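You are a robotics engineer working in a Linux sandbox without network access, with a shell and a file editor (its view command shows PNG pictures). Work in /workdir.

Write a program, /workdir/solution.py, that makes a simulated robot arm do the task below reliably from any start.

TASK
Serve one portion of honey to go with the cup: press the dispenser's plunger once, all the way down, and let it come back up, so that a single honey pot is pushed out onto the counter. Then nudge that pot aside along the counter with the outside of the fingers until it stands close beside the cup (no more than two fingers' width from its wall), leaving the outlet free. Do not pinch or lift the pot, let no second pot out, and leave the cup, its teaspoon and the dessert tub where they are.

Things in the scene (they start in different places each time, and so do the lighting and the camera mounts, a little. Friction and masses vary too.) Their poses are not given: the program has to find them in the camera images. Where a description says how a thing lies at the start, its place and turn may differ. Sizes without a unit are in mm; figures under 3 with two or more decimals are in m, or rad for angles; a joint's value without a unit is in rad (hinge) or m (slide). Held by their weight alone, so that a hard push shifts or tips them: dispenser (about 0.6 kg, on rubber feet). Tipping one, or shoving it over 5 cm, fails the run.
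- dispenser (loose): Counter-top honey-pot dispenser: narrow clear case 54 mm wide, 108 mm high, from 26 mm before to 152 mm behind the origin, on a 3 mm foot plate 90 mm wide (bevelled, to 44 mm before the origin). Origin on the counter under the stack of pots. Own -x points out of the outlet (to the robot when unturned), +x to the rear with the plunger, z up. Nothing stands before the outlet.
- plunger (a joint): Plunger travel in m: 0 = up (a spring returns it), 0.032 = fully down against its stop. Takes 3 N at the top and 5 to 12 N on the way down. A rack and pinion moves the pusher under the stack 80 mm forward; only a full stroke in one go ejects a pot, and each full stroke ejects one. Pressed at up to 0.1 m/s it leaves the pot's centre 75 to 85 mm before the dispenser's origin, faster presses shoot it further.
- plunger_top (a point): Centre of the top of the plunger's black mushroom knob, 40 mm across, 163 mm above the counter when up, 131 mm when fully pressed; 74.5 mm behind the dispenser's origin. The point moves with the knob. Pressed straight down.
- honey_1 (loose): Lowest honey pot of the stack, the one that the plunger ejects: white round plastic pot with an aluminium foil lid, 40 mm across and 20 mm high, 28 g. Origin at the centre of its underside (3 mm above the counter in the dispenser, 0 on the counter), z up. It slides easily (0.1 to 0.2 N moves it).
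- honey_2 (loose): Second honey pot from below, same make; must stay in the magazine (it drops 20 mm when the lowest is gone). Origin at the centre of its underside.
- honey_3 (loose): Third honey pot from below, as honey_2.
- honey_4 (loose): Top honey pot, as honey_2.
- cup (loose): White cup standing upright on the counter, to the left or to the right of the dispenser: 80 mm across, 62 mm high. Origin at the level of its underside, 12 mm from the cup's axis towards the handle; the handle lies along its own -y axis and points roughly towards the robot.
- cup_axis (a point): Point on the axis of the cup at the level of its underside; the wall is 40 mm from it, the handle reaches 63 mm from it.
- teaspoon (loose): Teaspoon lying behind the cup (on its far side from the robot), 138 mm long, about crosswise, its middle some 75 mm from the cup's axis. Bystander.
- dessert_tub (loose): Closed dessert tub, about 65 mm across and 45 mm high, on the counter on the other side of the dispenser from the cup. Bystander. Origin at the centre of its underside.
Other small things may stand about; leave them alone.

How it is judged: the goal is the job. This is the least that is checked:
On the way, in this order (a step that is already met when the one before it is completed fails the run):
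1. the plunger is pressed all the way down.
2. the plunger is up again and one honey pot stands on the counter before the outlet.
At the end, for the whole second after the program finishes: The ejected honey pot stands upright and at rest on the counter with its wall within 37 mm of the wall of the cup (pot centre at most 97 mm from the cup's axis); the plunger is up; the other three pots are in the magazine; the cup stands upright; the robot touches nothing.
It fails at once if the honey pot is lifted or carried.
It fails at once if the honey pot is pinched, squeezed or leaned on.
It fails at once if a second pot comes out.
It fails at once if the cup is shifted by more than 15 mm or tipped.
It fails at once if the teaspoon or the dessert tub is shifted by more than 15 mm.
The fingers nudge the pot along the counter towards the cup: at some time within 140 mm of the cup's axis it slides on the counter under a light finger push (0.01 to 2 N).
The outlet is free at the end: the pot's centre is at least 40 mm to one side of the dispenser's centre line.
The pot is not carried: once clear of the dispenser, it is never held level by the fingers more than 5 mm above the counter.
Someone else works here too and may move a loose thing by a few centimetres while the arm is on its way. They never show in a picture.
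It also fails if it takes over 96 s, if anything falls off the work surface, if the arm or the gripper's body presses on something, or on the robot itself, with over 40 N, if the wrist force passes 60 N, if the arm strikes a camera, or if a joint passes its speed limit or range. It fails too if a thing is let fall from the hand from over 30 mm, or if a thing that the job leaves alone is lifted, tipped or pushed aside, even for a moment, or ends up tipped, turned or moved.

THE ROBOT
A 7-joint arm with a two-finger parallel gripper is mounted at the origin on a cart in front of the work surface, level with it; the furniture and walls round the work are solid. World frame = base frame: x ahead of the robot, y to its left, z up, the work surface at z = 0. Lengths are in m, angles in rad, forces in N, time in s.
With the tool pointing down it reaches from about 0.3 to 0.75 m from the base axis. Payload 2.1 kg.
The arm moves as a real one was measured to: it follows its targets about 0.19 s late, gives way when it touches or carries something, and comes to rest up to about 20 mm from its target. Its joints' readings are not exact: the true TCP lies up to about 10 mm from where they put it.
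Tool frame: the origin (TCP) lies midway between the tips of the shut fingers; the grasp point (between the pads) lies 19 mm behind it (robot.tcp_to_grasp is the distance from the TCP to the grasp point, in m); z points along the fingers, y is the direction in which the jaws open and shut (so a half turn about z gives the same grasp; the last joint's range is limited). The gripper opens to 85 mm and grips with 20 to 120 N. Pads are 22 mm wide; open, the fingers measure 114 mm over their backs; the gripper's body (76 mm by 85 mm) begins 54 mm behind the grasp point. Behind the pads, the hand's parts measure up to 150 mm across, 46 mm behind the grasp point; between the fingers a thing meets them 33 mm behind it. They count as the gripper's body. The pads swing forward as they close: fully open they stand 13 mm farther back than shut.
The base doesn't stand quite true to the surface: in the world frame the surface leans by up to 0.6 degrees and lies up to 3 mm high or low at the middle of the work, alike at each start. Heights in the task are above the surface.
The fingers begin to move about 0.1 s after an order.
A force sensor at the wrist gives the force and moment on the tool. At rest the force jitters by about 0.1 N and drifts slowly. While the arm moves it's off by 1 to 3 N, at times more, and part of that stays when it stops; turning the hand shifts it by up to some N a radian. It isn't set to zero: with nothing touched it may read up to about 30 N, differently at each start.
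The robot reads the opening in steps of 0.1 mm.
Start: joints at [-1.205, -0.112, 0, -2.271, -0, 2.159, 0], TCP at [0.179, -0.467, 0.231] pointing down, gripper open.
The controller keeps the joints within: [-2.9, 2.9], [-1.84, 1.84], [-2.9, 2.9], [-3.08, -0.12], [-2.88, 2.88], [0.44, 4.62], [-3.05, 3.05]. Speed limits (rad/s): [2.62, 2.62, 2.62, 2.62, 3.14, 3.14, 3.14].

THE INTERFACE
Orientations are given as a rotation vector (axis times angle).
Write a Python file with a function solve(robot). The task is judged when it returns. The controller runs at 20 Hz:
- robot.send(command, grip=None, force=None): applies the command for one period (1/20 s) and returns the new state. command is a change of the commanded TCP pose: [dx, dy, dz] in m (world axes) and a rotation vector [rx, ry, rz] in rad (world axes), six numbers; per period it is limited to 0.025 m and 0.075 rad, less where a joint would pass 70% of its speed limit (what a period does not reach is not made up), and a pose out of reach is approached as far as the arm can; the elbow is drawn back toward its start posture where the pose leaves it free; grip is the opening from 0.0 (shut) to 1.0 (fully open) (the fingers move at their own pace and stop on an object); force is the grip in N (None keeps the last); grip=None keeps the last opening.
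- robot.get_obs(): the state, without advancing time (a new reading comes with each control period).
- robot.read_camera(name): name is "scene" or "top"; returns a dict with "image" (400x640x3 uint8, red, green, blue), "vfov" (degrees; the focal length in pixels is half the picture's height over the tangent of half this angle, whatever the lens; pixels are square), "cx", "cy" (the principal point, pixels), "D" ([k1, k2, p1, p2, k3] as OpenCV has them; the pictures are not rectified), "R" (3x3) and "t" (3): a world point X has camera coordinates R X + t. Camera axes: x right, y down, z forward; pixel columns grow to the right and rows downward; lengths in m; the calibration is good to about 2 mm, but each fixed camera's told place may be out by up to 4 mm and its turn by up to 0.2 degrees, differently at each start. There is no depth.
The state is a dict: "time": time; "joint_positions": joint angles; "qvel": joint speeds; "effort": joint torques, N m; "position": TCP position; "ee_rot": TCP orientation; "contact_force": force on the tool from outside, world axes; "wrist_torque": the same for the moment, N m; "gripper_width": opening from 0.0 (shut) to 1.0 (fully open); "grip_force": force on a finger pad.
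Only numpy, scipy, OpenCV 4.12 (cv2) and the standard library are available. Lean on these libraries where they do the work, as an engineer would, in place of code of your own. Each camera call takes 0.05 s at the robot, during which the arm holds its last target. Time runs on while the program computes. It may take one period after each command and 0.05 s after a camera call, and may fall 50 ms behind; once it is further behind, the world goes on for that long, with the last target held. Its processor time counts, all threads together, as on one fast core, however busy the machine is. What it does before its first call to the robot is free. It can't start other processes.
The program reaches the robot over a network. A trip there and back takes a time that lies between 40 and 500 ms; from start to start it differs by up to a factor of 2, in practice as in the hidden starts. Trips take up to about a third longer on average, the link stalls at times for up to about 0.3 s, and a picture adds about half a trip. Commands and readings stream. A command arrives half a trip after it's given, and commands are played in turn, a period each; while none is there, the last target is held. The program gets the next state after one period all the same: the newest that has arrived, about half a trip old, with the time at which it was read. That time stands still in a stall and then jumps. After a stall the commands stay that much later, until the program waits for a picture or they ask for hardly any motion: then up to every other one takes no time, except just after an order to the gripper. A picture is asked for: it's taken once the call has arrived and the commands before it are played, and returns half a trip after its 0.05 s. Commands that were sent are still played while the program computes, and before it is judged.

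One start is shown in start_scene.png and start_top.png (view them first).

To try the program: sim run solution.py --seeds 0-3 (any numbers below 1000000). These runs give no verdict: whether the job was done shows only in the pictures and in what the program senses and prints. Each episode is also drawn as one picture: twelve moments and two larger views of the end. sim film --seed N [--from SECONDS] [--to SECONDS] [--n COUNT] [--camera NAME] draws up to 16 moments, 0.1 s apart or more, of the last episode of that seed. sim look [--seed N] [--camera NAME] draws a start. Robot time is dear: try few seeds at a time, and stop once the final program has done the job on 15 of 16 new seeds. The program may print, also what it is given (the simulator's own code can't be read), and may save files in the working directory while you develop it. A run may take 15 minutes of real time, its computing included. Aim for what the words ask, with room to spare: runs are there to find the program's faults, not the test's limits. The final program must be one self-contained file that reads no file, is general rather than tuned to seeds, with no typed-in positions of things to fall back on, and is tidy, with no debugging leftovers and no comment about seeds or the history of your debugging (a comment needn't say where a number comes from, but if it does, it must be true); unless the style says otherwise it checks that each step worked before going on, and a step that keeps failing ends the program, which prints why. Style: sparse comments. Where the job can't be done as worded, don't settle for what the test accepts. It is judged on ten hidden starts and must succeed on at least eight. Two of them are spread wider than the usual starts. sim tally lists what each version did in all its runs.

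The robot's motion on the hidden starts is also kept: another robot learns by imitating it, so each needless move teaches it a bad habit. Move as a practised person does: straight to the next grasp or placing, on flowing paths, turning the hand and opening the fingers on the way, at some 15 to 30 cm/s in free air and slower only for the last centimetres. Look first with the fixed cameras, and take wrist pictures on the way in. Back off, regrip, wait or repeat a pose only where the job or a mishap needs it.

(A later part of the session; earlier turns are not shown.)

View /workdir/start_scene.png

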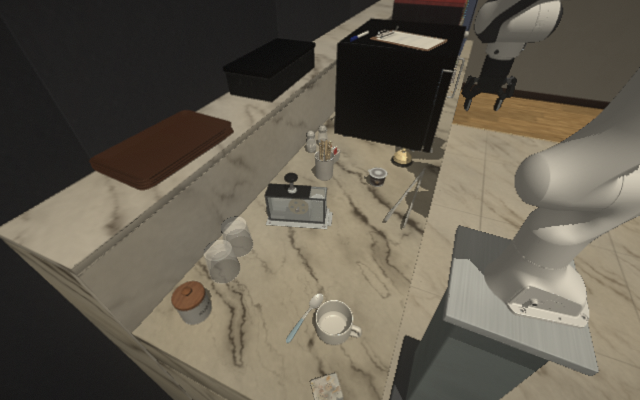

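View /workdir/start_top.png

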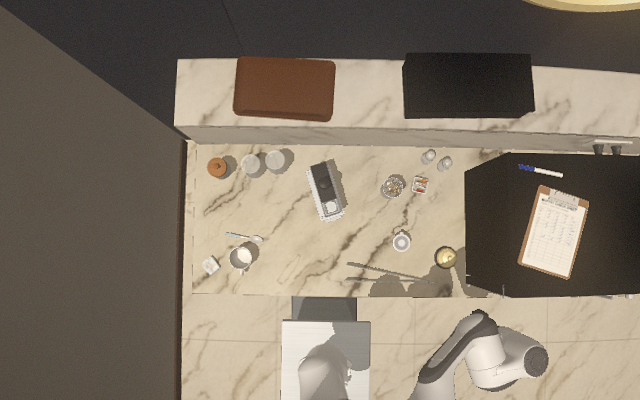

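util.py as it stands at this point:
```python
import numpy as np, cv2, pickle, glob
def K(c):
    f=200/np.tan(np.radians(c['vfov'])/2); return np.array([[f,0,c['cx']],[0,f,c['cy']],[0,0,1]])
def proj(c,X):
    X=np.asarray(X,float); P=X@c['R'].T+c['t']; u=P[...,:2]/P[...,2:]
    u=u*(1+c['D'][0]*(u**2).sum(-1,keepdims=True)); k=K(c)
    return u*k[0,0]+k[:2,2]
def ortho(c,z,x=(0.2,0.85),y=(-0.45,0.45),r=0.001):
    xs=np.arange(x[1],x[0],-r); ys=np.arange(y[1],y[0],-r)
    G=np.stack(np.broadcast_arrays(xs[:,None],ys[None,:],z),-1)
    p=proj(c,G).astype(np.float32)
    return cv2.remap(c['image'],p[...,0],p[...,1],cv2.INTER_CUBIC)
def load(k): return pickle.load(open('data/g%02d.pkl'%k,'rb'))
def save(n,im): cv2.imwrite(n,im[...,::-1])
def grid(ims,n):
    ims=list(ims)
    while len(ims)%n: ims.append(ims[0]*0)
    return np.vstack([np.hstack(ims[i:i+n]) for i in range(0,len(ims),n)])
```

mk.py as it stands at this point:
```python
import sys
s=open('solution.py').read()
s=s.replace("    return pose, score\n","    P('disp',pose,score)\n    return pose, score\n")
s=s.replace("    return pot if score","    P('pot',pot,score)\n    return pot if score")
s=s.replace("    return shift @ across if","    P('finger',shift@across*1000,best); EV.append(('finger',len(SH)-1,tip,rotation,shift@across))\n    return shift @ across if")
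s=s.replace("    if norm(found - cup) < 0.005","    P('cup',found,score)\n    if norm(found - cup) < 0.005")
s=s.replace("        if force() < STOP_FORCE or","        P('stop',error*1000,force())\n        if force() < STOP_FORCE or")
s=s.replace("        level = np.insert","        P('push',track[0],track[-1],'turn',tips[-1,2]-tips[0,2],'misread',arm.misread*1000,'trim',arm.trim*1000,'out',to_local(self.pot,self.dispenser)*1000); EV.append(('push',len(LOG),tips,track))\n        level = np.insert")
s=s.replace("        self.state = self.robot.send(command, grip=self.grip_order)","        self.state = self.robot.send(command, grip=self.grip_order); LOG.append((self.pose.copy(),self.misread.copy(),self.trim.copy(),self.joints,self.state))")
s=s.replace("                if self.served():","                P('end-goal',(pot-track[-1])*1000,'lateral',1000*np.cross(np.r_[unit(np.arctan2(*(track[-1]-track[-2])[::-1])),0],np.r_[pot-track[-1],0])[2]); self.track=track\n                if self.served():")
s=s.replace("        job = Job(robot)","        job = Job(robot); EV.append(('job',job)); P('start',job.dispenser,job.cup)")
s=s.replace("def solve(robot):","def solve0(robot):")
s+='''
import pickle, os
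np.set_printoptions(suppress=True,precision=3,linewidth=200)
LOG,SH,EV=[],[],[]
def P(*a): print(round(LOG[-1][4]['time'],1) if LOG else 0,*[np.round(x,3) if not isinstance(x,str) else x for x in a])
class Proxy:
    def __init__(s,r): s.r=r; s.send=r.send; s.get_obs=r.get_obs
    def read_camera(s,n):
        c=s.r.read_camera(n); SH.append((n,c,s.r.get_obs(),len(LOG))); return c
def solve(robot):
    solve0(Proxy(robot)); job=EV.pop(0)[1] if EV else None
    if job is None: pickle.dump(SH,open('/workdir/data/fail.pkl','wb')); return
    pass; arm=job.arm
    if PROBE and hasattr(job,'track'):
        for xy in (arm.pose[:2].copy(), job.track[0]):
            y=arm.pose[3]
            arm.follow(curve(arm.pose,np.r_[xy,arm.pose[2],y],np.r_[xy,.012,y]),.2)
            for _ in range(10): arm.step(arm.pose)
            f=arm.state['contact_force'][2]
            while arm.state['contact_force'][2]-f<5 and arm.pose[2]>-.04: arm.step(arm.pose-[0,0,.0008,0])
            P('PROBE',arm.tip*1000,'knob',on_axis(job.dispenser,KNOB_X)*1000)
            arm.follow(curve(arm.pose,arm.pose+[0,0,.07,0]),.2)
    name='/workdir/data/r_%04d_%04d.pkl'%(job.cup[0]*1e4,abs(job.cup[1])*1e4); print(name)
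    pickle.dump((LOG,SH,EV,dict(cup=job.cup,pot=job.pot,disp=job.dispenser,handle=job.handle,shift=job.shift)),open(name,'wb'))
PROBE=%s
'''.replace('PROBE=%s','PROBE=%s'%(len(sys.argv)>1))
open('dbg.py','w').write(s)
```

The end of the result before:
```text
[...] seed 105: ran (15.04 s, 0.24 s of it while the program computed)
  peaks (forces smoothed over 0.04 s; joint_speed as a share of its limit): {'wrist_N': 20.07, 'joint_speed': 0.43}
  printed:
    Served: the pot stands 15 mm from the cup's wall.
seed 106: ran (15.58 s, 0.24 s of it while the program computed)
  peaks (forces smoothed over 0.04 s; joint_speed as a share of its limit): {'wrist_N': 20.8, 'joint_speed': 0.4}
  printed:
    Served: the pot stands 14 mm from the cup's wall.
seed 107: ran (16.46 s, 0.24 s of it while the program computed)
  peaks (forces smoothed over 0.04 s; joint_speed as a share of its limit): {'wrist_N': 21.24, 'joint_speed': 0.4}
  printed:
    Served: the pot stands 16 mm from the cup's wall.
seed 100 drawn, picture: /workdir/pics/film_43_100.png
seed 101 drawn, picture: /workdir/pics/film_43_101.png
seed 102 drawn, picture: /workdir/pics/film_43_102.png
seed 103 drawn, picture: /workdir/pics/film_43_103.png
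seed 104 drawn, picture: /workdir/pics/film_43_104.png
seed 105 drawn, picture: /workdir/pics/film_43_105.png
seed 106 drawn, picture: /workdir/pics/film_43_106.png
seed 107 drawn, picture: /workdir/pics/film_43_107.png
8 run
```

```bash
cd /workdir; cat > ends.py <<'E'
import sys,cv2,numpy as np
from util import grid
ims=[]
for f in sys.argv[1:]:
    im=cv2.imread(f); a=cv2.resize(im[675:900,0:300][70:205,60:240],(440,330),interpolation=cv2.INTER_CUBIC) if 0 else None
    s=cv2.resize(im[0:225,0:300][70:215,55:225],(442,377),interpolation=cv2.INTER_CUBIC)
    e=cv2.resize(im[675:,600:][140:430,110:450],(442,377),interpolation=cv2.INTER_CUBIC)
    o=(255*(np.hstack([s,e])/255)**.7).astype(np.uint8); cv2.putText(o,f[-7:-4],(5,20),0,.7,(0,255,255),2); ims.append(o)
cv2.imwrite('a.png',grid(ims,2))
E
python3 ends.py pics/film_43_10*.png
```

View /workdir/a.png

View /workdir/pics/film_43_102.png

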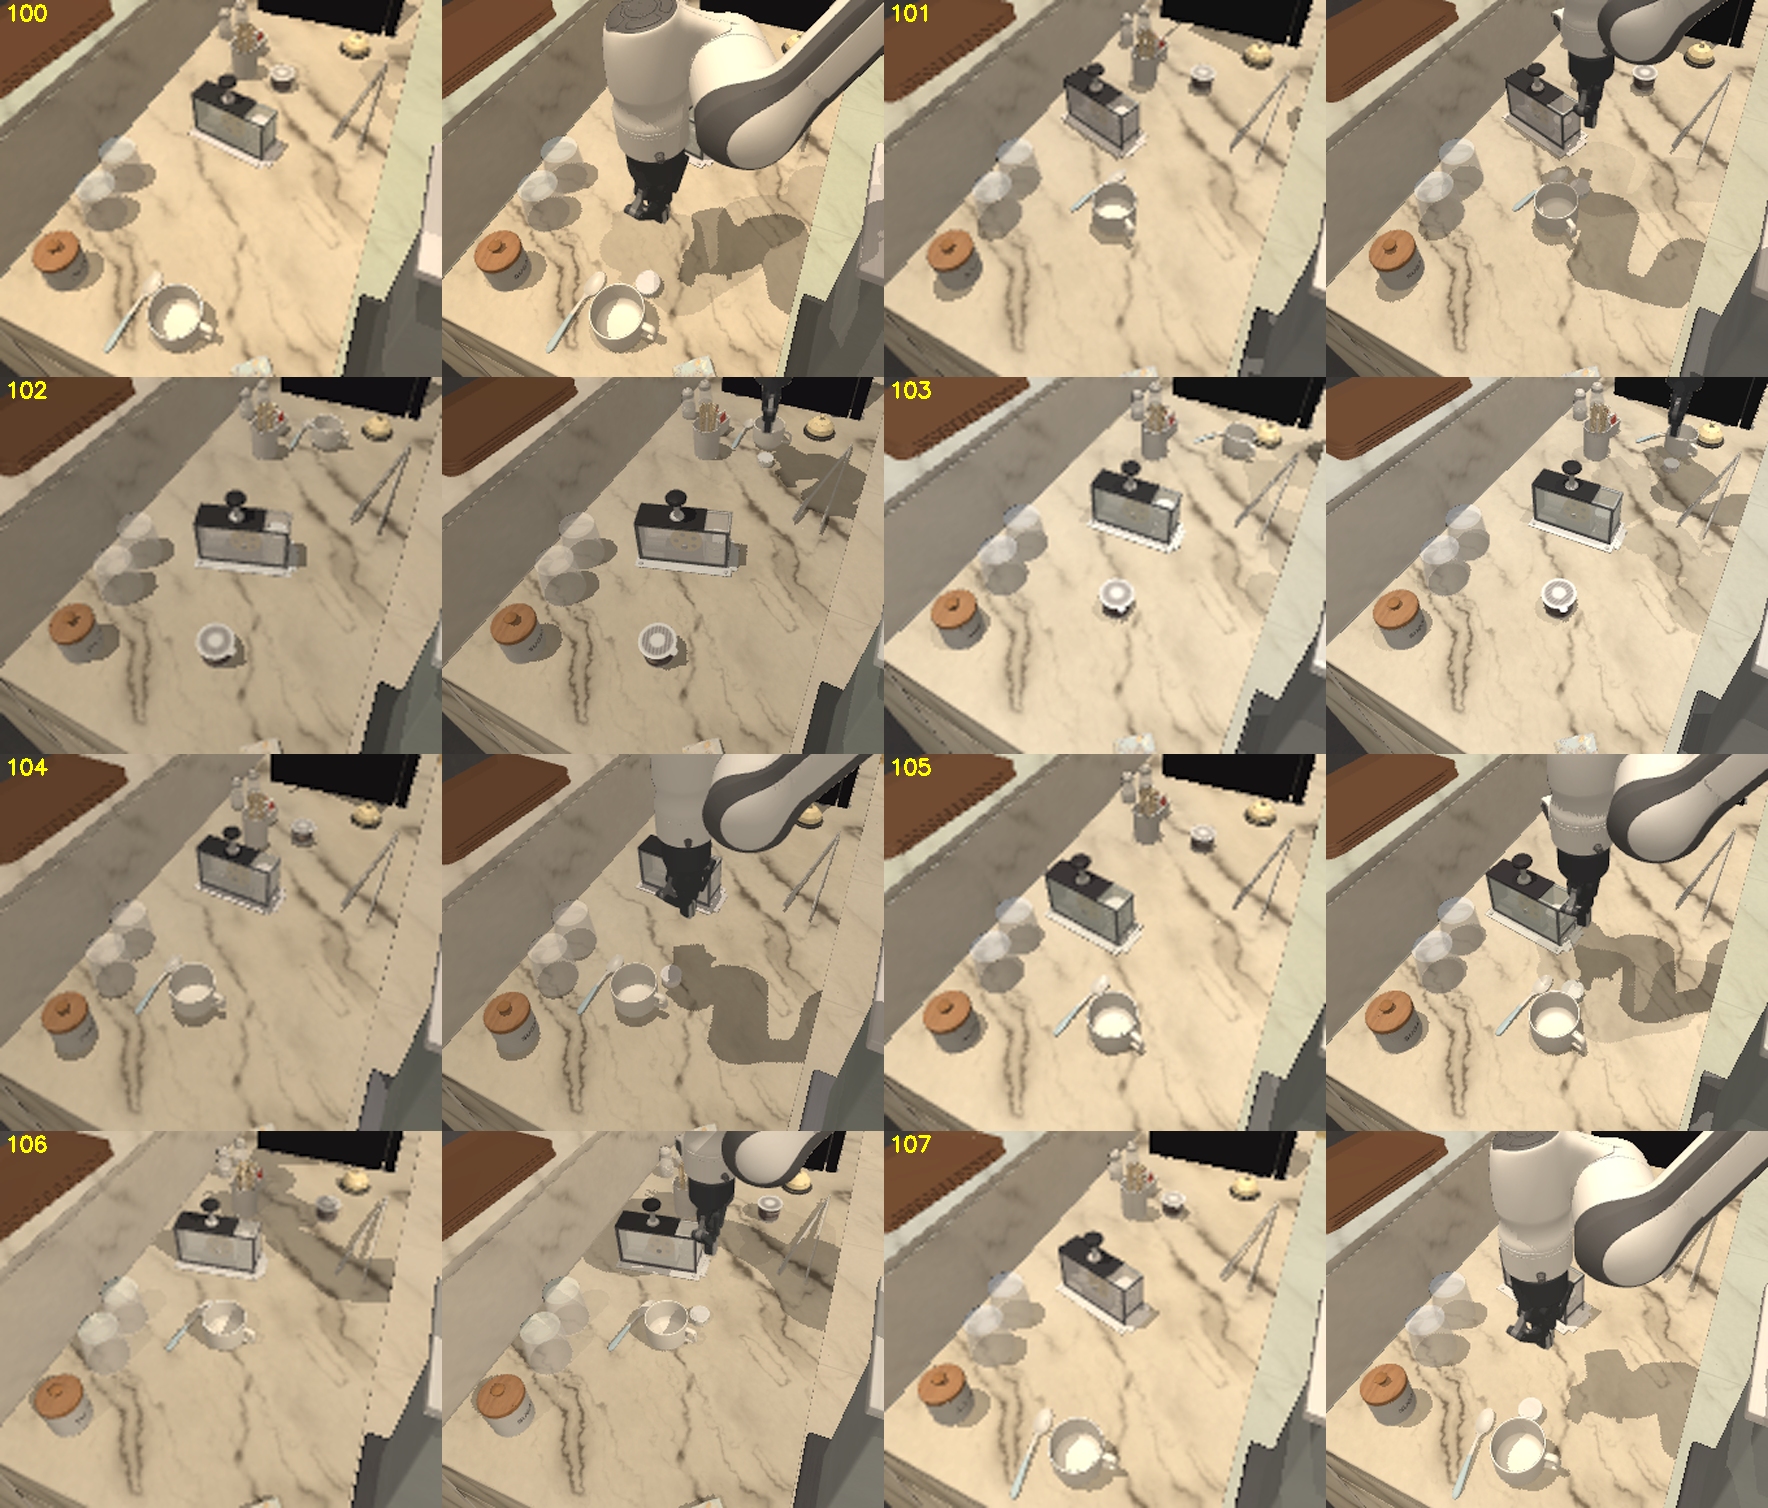

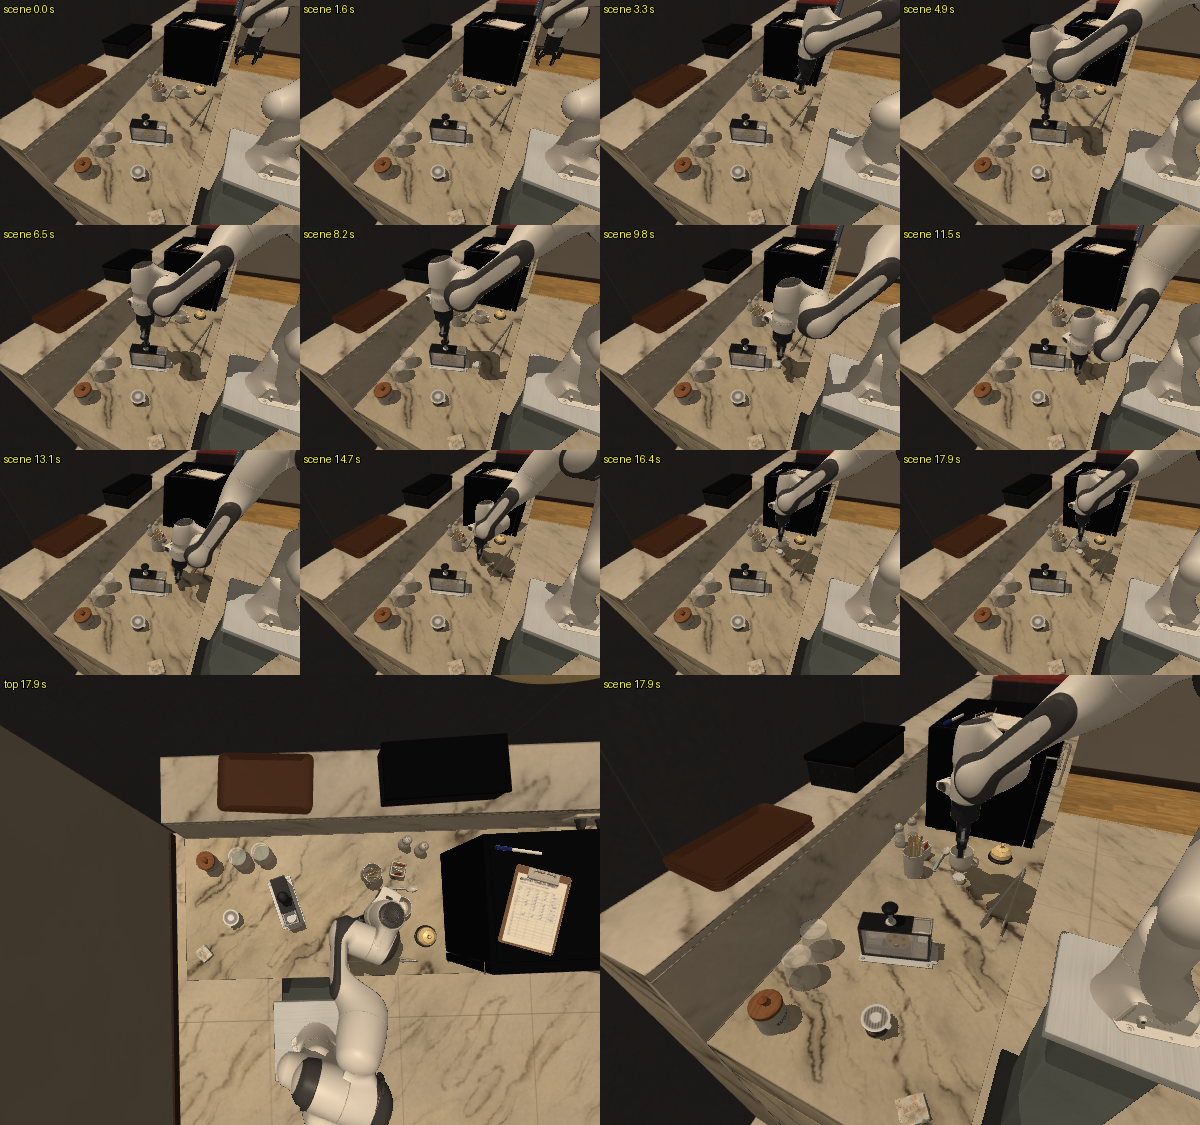

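```bash
cd /workdir; python3 mk.py; python3 - <<'E'
s=open('/workdir/dbg.py').read()
s=s.replace("    name='/workdir/data","""    arm.follow(curve(arm.pose,np.r_[arm.pose[:2],.25,arm.pose[3]],[.35,-np.sign(job.cup[1])*.2,.25,0]),.28); sc=arm.look()
    top=View(Proxy(robot).read_camera('top')); 
    for v,sh in ((top,job.shift),(sc,0)):
        c,_=fit_cup(v,job.cup-sh,.012); body=round_body(job.pot-sh,POT_BASE_R,POT_R,POT_H)
        d,q=climb(lambda d:silhouette_score(v,body,d,v.cover(round_body(c,CUP_R,CUP_R,CUP_H))),(0,0),.015,.003); P('GAP',1000*(norm(job.pot-sh+d-c)-.06),q)
    name='/workdir/data""")
open('/workdir/dbg2.py','w').write(s)
E
sim run dbg2.py --seeds 102,100 | grep -E 'seed|GAP|Served|end-goal|push|data'
```

```text
seed 102: ran (21.55 s, 0.28 s of it while the program computed)
    9.0 push [0.39  0.056] [ 0.477 -0.252] turn 0.0 misread [-7.887 -4.354 -5.885] trim [-0.284  0.743  2.614] out [-82.324   0.072]
    15.9 end-goal [-1.667  8.333] lateral 0.664
    Served: the pot stands 26 mm from the cup's wall.
    19.0 GAP 26.623 0.964
    19.0 GAP 14.629 0.171
    /workdir/data/r_4985_3269.pkl
seed 100: ran (19.88 s, 0.28 s of it while the program computed)
    8.4 push [0.416 0.021] [0.466 0.316] turn 0.0 misread [-6.104 -9.114 -6.092] trim [-0.709  0.769  2.654] out [-83.375  -1.957]
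    14.5 end-goal [0.    5.333] lateral 0.882
    Served: the pot stands 13 mm from the cup's wall.
    17.6 GAP 15.207 0.995
    17.6 GAP 13.73 0.94
    /workdir/data/r_4785_3925.pkl
seed 100 drawn, picture: /workdir/pics/film_45_100.png
seed 102 drawn, picture: /workdir/pics/film_45_102.png
```

```bash
cd /workdir; sim run solution.py --seeds 108-115 | grep -v drawn; python3 ends.py $(ls -t pics/film_*_1[01]?.png | head -8 | sort -t_ -k3); sim tally
```

View /workdir/a.png

```text
seed 108: ran (15.83 s, 0.23 s of it while the program computed)
  peaks (forces smoothed over 0.04 s; joint_speed as a share of its limit): {'wrist_N': 19.77, 'joint_speed': 0.39}
  printed:
    Served: the pot stands 14 mm from the cup's wall.
seed 109: ran (15.57 s, 0.25 s of it while the program computed)
  peaks (forces smoothed over 0.04 s; joint_speed as a share of its limit): {'wrist_N': 20.68, 'joint_speed': 0.4}
  printed:
    Served: the pot stands 17 mm from the cup's wall.
seed 110: ran (18.37 s, 0.26 s of it while the program computed)
  peaks (forces smoothed over 0.04 s; joint_speed as a share of its limit): {'wrist_N': 21.15, 'joint_speed': 0.36}
  printed:
    Served: the pot stands 18 mm from the cup's wall.
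seed 111: ran (16.05 s, 0.23 s of it while the program computed)
  peaks (forces smoothed over 0.04 s; joint_speed as a share of its limit): {'wrist_N': 22.33, 'joint_speed': 0.39}
  printed:
    Served: the pot stands 16 mm from the cup's wall.
seed 112: ran (17.07 s, 0.15 s of it while the program computed)
  peaks (forces smoothed over 0.04 s; joint_speed as a share of its limit): {'wrist_N': 21.92, 'joint_speed': 0.3}
  printed:
    Served: the pot stands 20 mm from the cup's wall.
seed 113: ran (15.57 s, 0.16 s of it while the program computed)
  peaks (forces smoothed over 0.04 s; joint_speed as a share of its limit): {'wrist_N': 21.05, 'joint_speed': 0.36}
  printed:
    Served: the pot stands 23 mm from the cup's wall.
seed 114: ran (14.92 s, 0.23 s of it while the program computed)
  peaks (forces smoothed over 0.04 s; joint_speed as a share of its limit): {'wrist_N': 23.23, 'joint_speed': 0.39}
  printed:
    Served: the pot stands 24 mm from the cup's wall.
seed 115: ran (15.43 s, 0.25 s of it while the program computed)
  peaks (forces smoothed over 0.04 s; joint_speed as a share of its limit): {'wrist_N': 20.55, 'joint_speed': 0.41}
  printed:
    Served: the pot stands 16 mm from the cup's wall.
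8 run
version 1, grab.py: 13 runs, on seeds 0-11,24; peak wrist force 0 N, highest fall 0 mm, largest shift of a thing to be left alone 0 mm
version 2, ex1.py: 2 runs, on seeds 0,3; peak wrist force 29 N, highest fall 10 mm, largest shift of a thing to be left alone 6 mm
version 3, dbg.py: 3 runs, on seeds 1,3,8; peak wrist force 33 N, highest fall 11 mm, largest shift of a thing to be left alone 0 mm
version 4, dbg2.py: 2 runs, on seeds 7-8; peak wrist force 20 N, highest fall 11 mm, largest shift of a thing to be left alone 0 mm
version 5, dbg.py: 8 runs, on seeds 20-27; peak wrist force 23 N, highest fall 10 mm, largest shift of a thing to be left alone 0 mm
version 6, dbg2.py: 2 runs, on seeds 23-24; peak wrist force 23 N, highest fall 11 mm, largest shift of a thing to be left alone 0 mm
version 7, dbg2.py: 1 runs, on seeds 23; peak wrist force 23 N, highest fall 9 mm, largest shift of a thing to be left alone 0 mm
version 8, dbg.py: 4 runs, on seeds 8,11,25-26; peak wrist force 21 N, highest fall 11 mm, largest shift of a thing to be left alone 0 mm
version 9, solution.py as it stands: 16 runs, on seeds 100-115; peak wrist force 23 N, highest fall 12 mm, largest shift of a thing to be left alone 0 mm
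version 10, dbg2.py: 2 runs, on seeds 100,102; peak wrist force 21 N, highest fall 9 mm, largest shift of a thing to be left alone 0 mm
```

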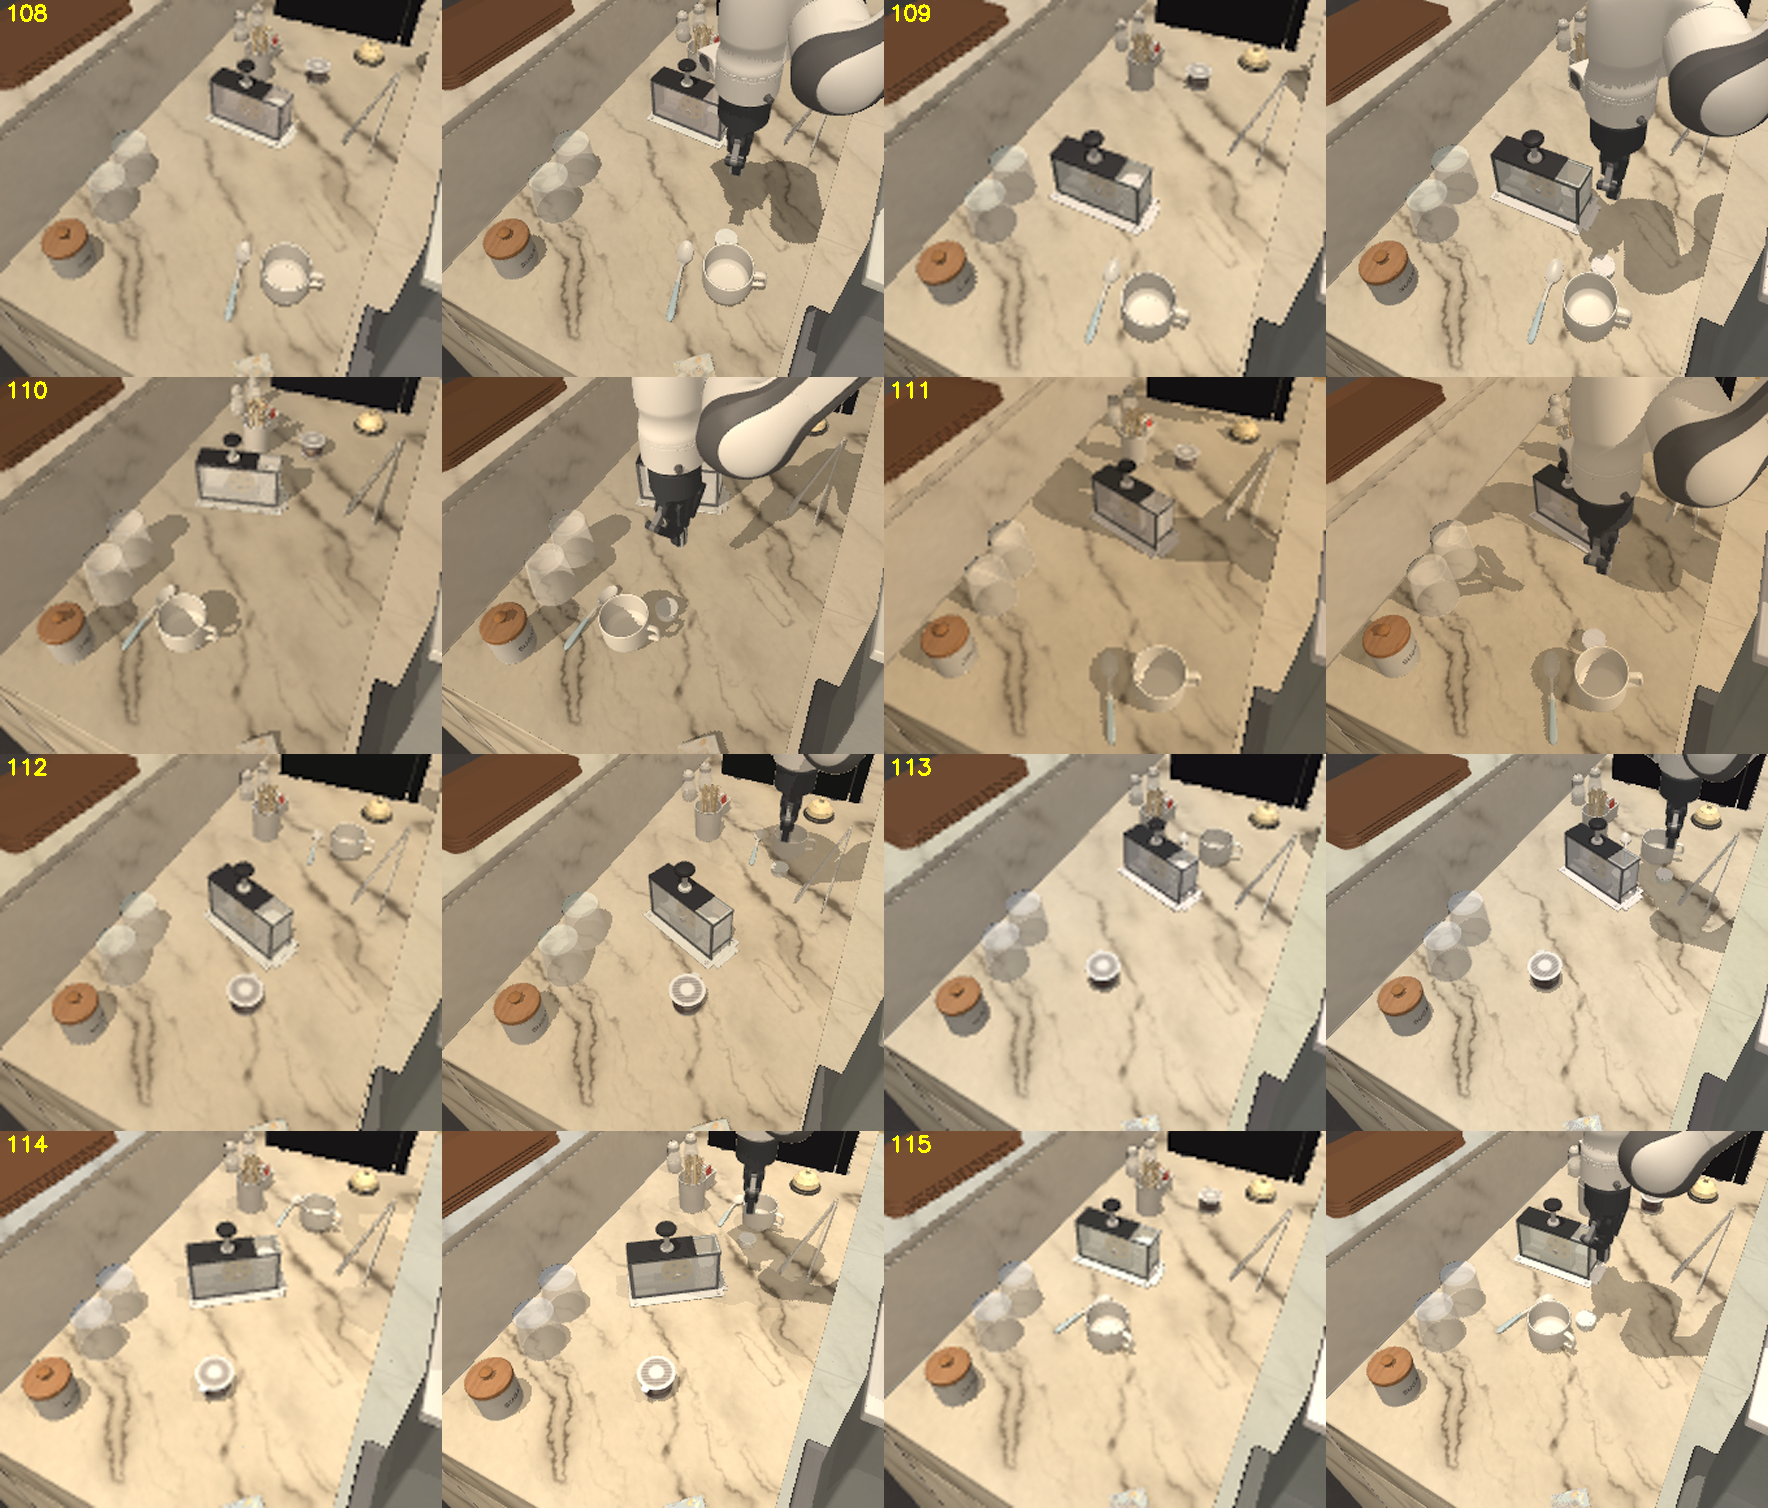

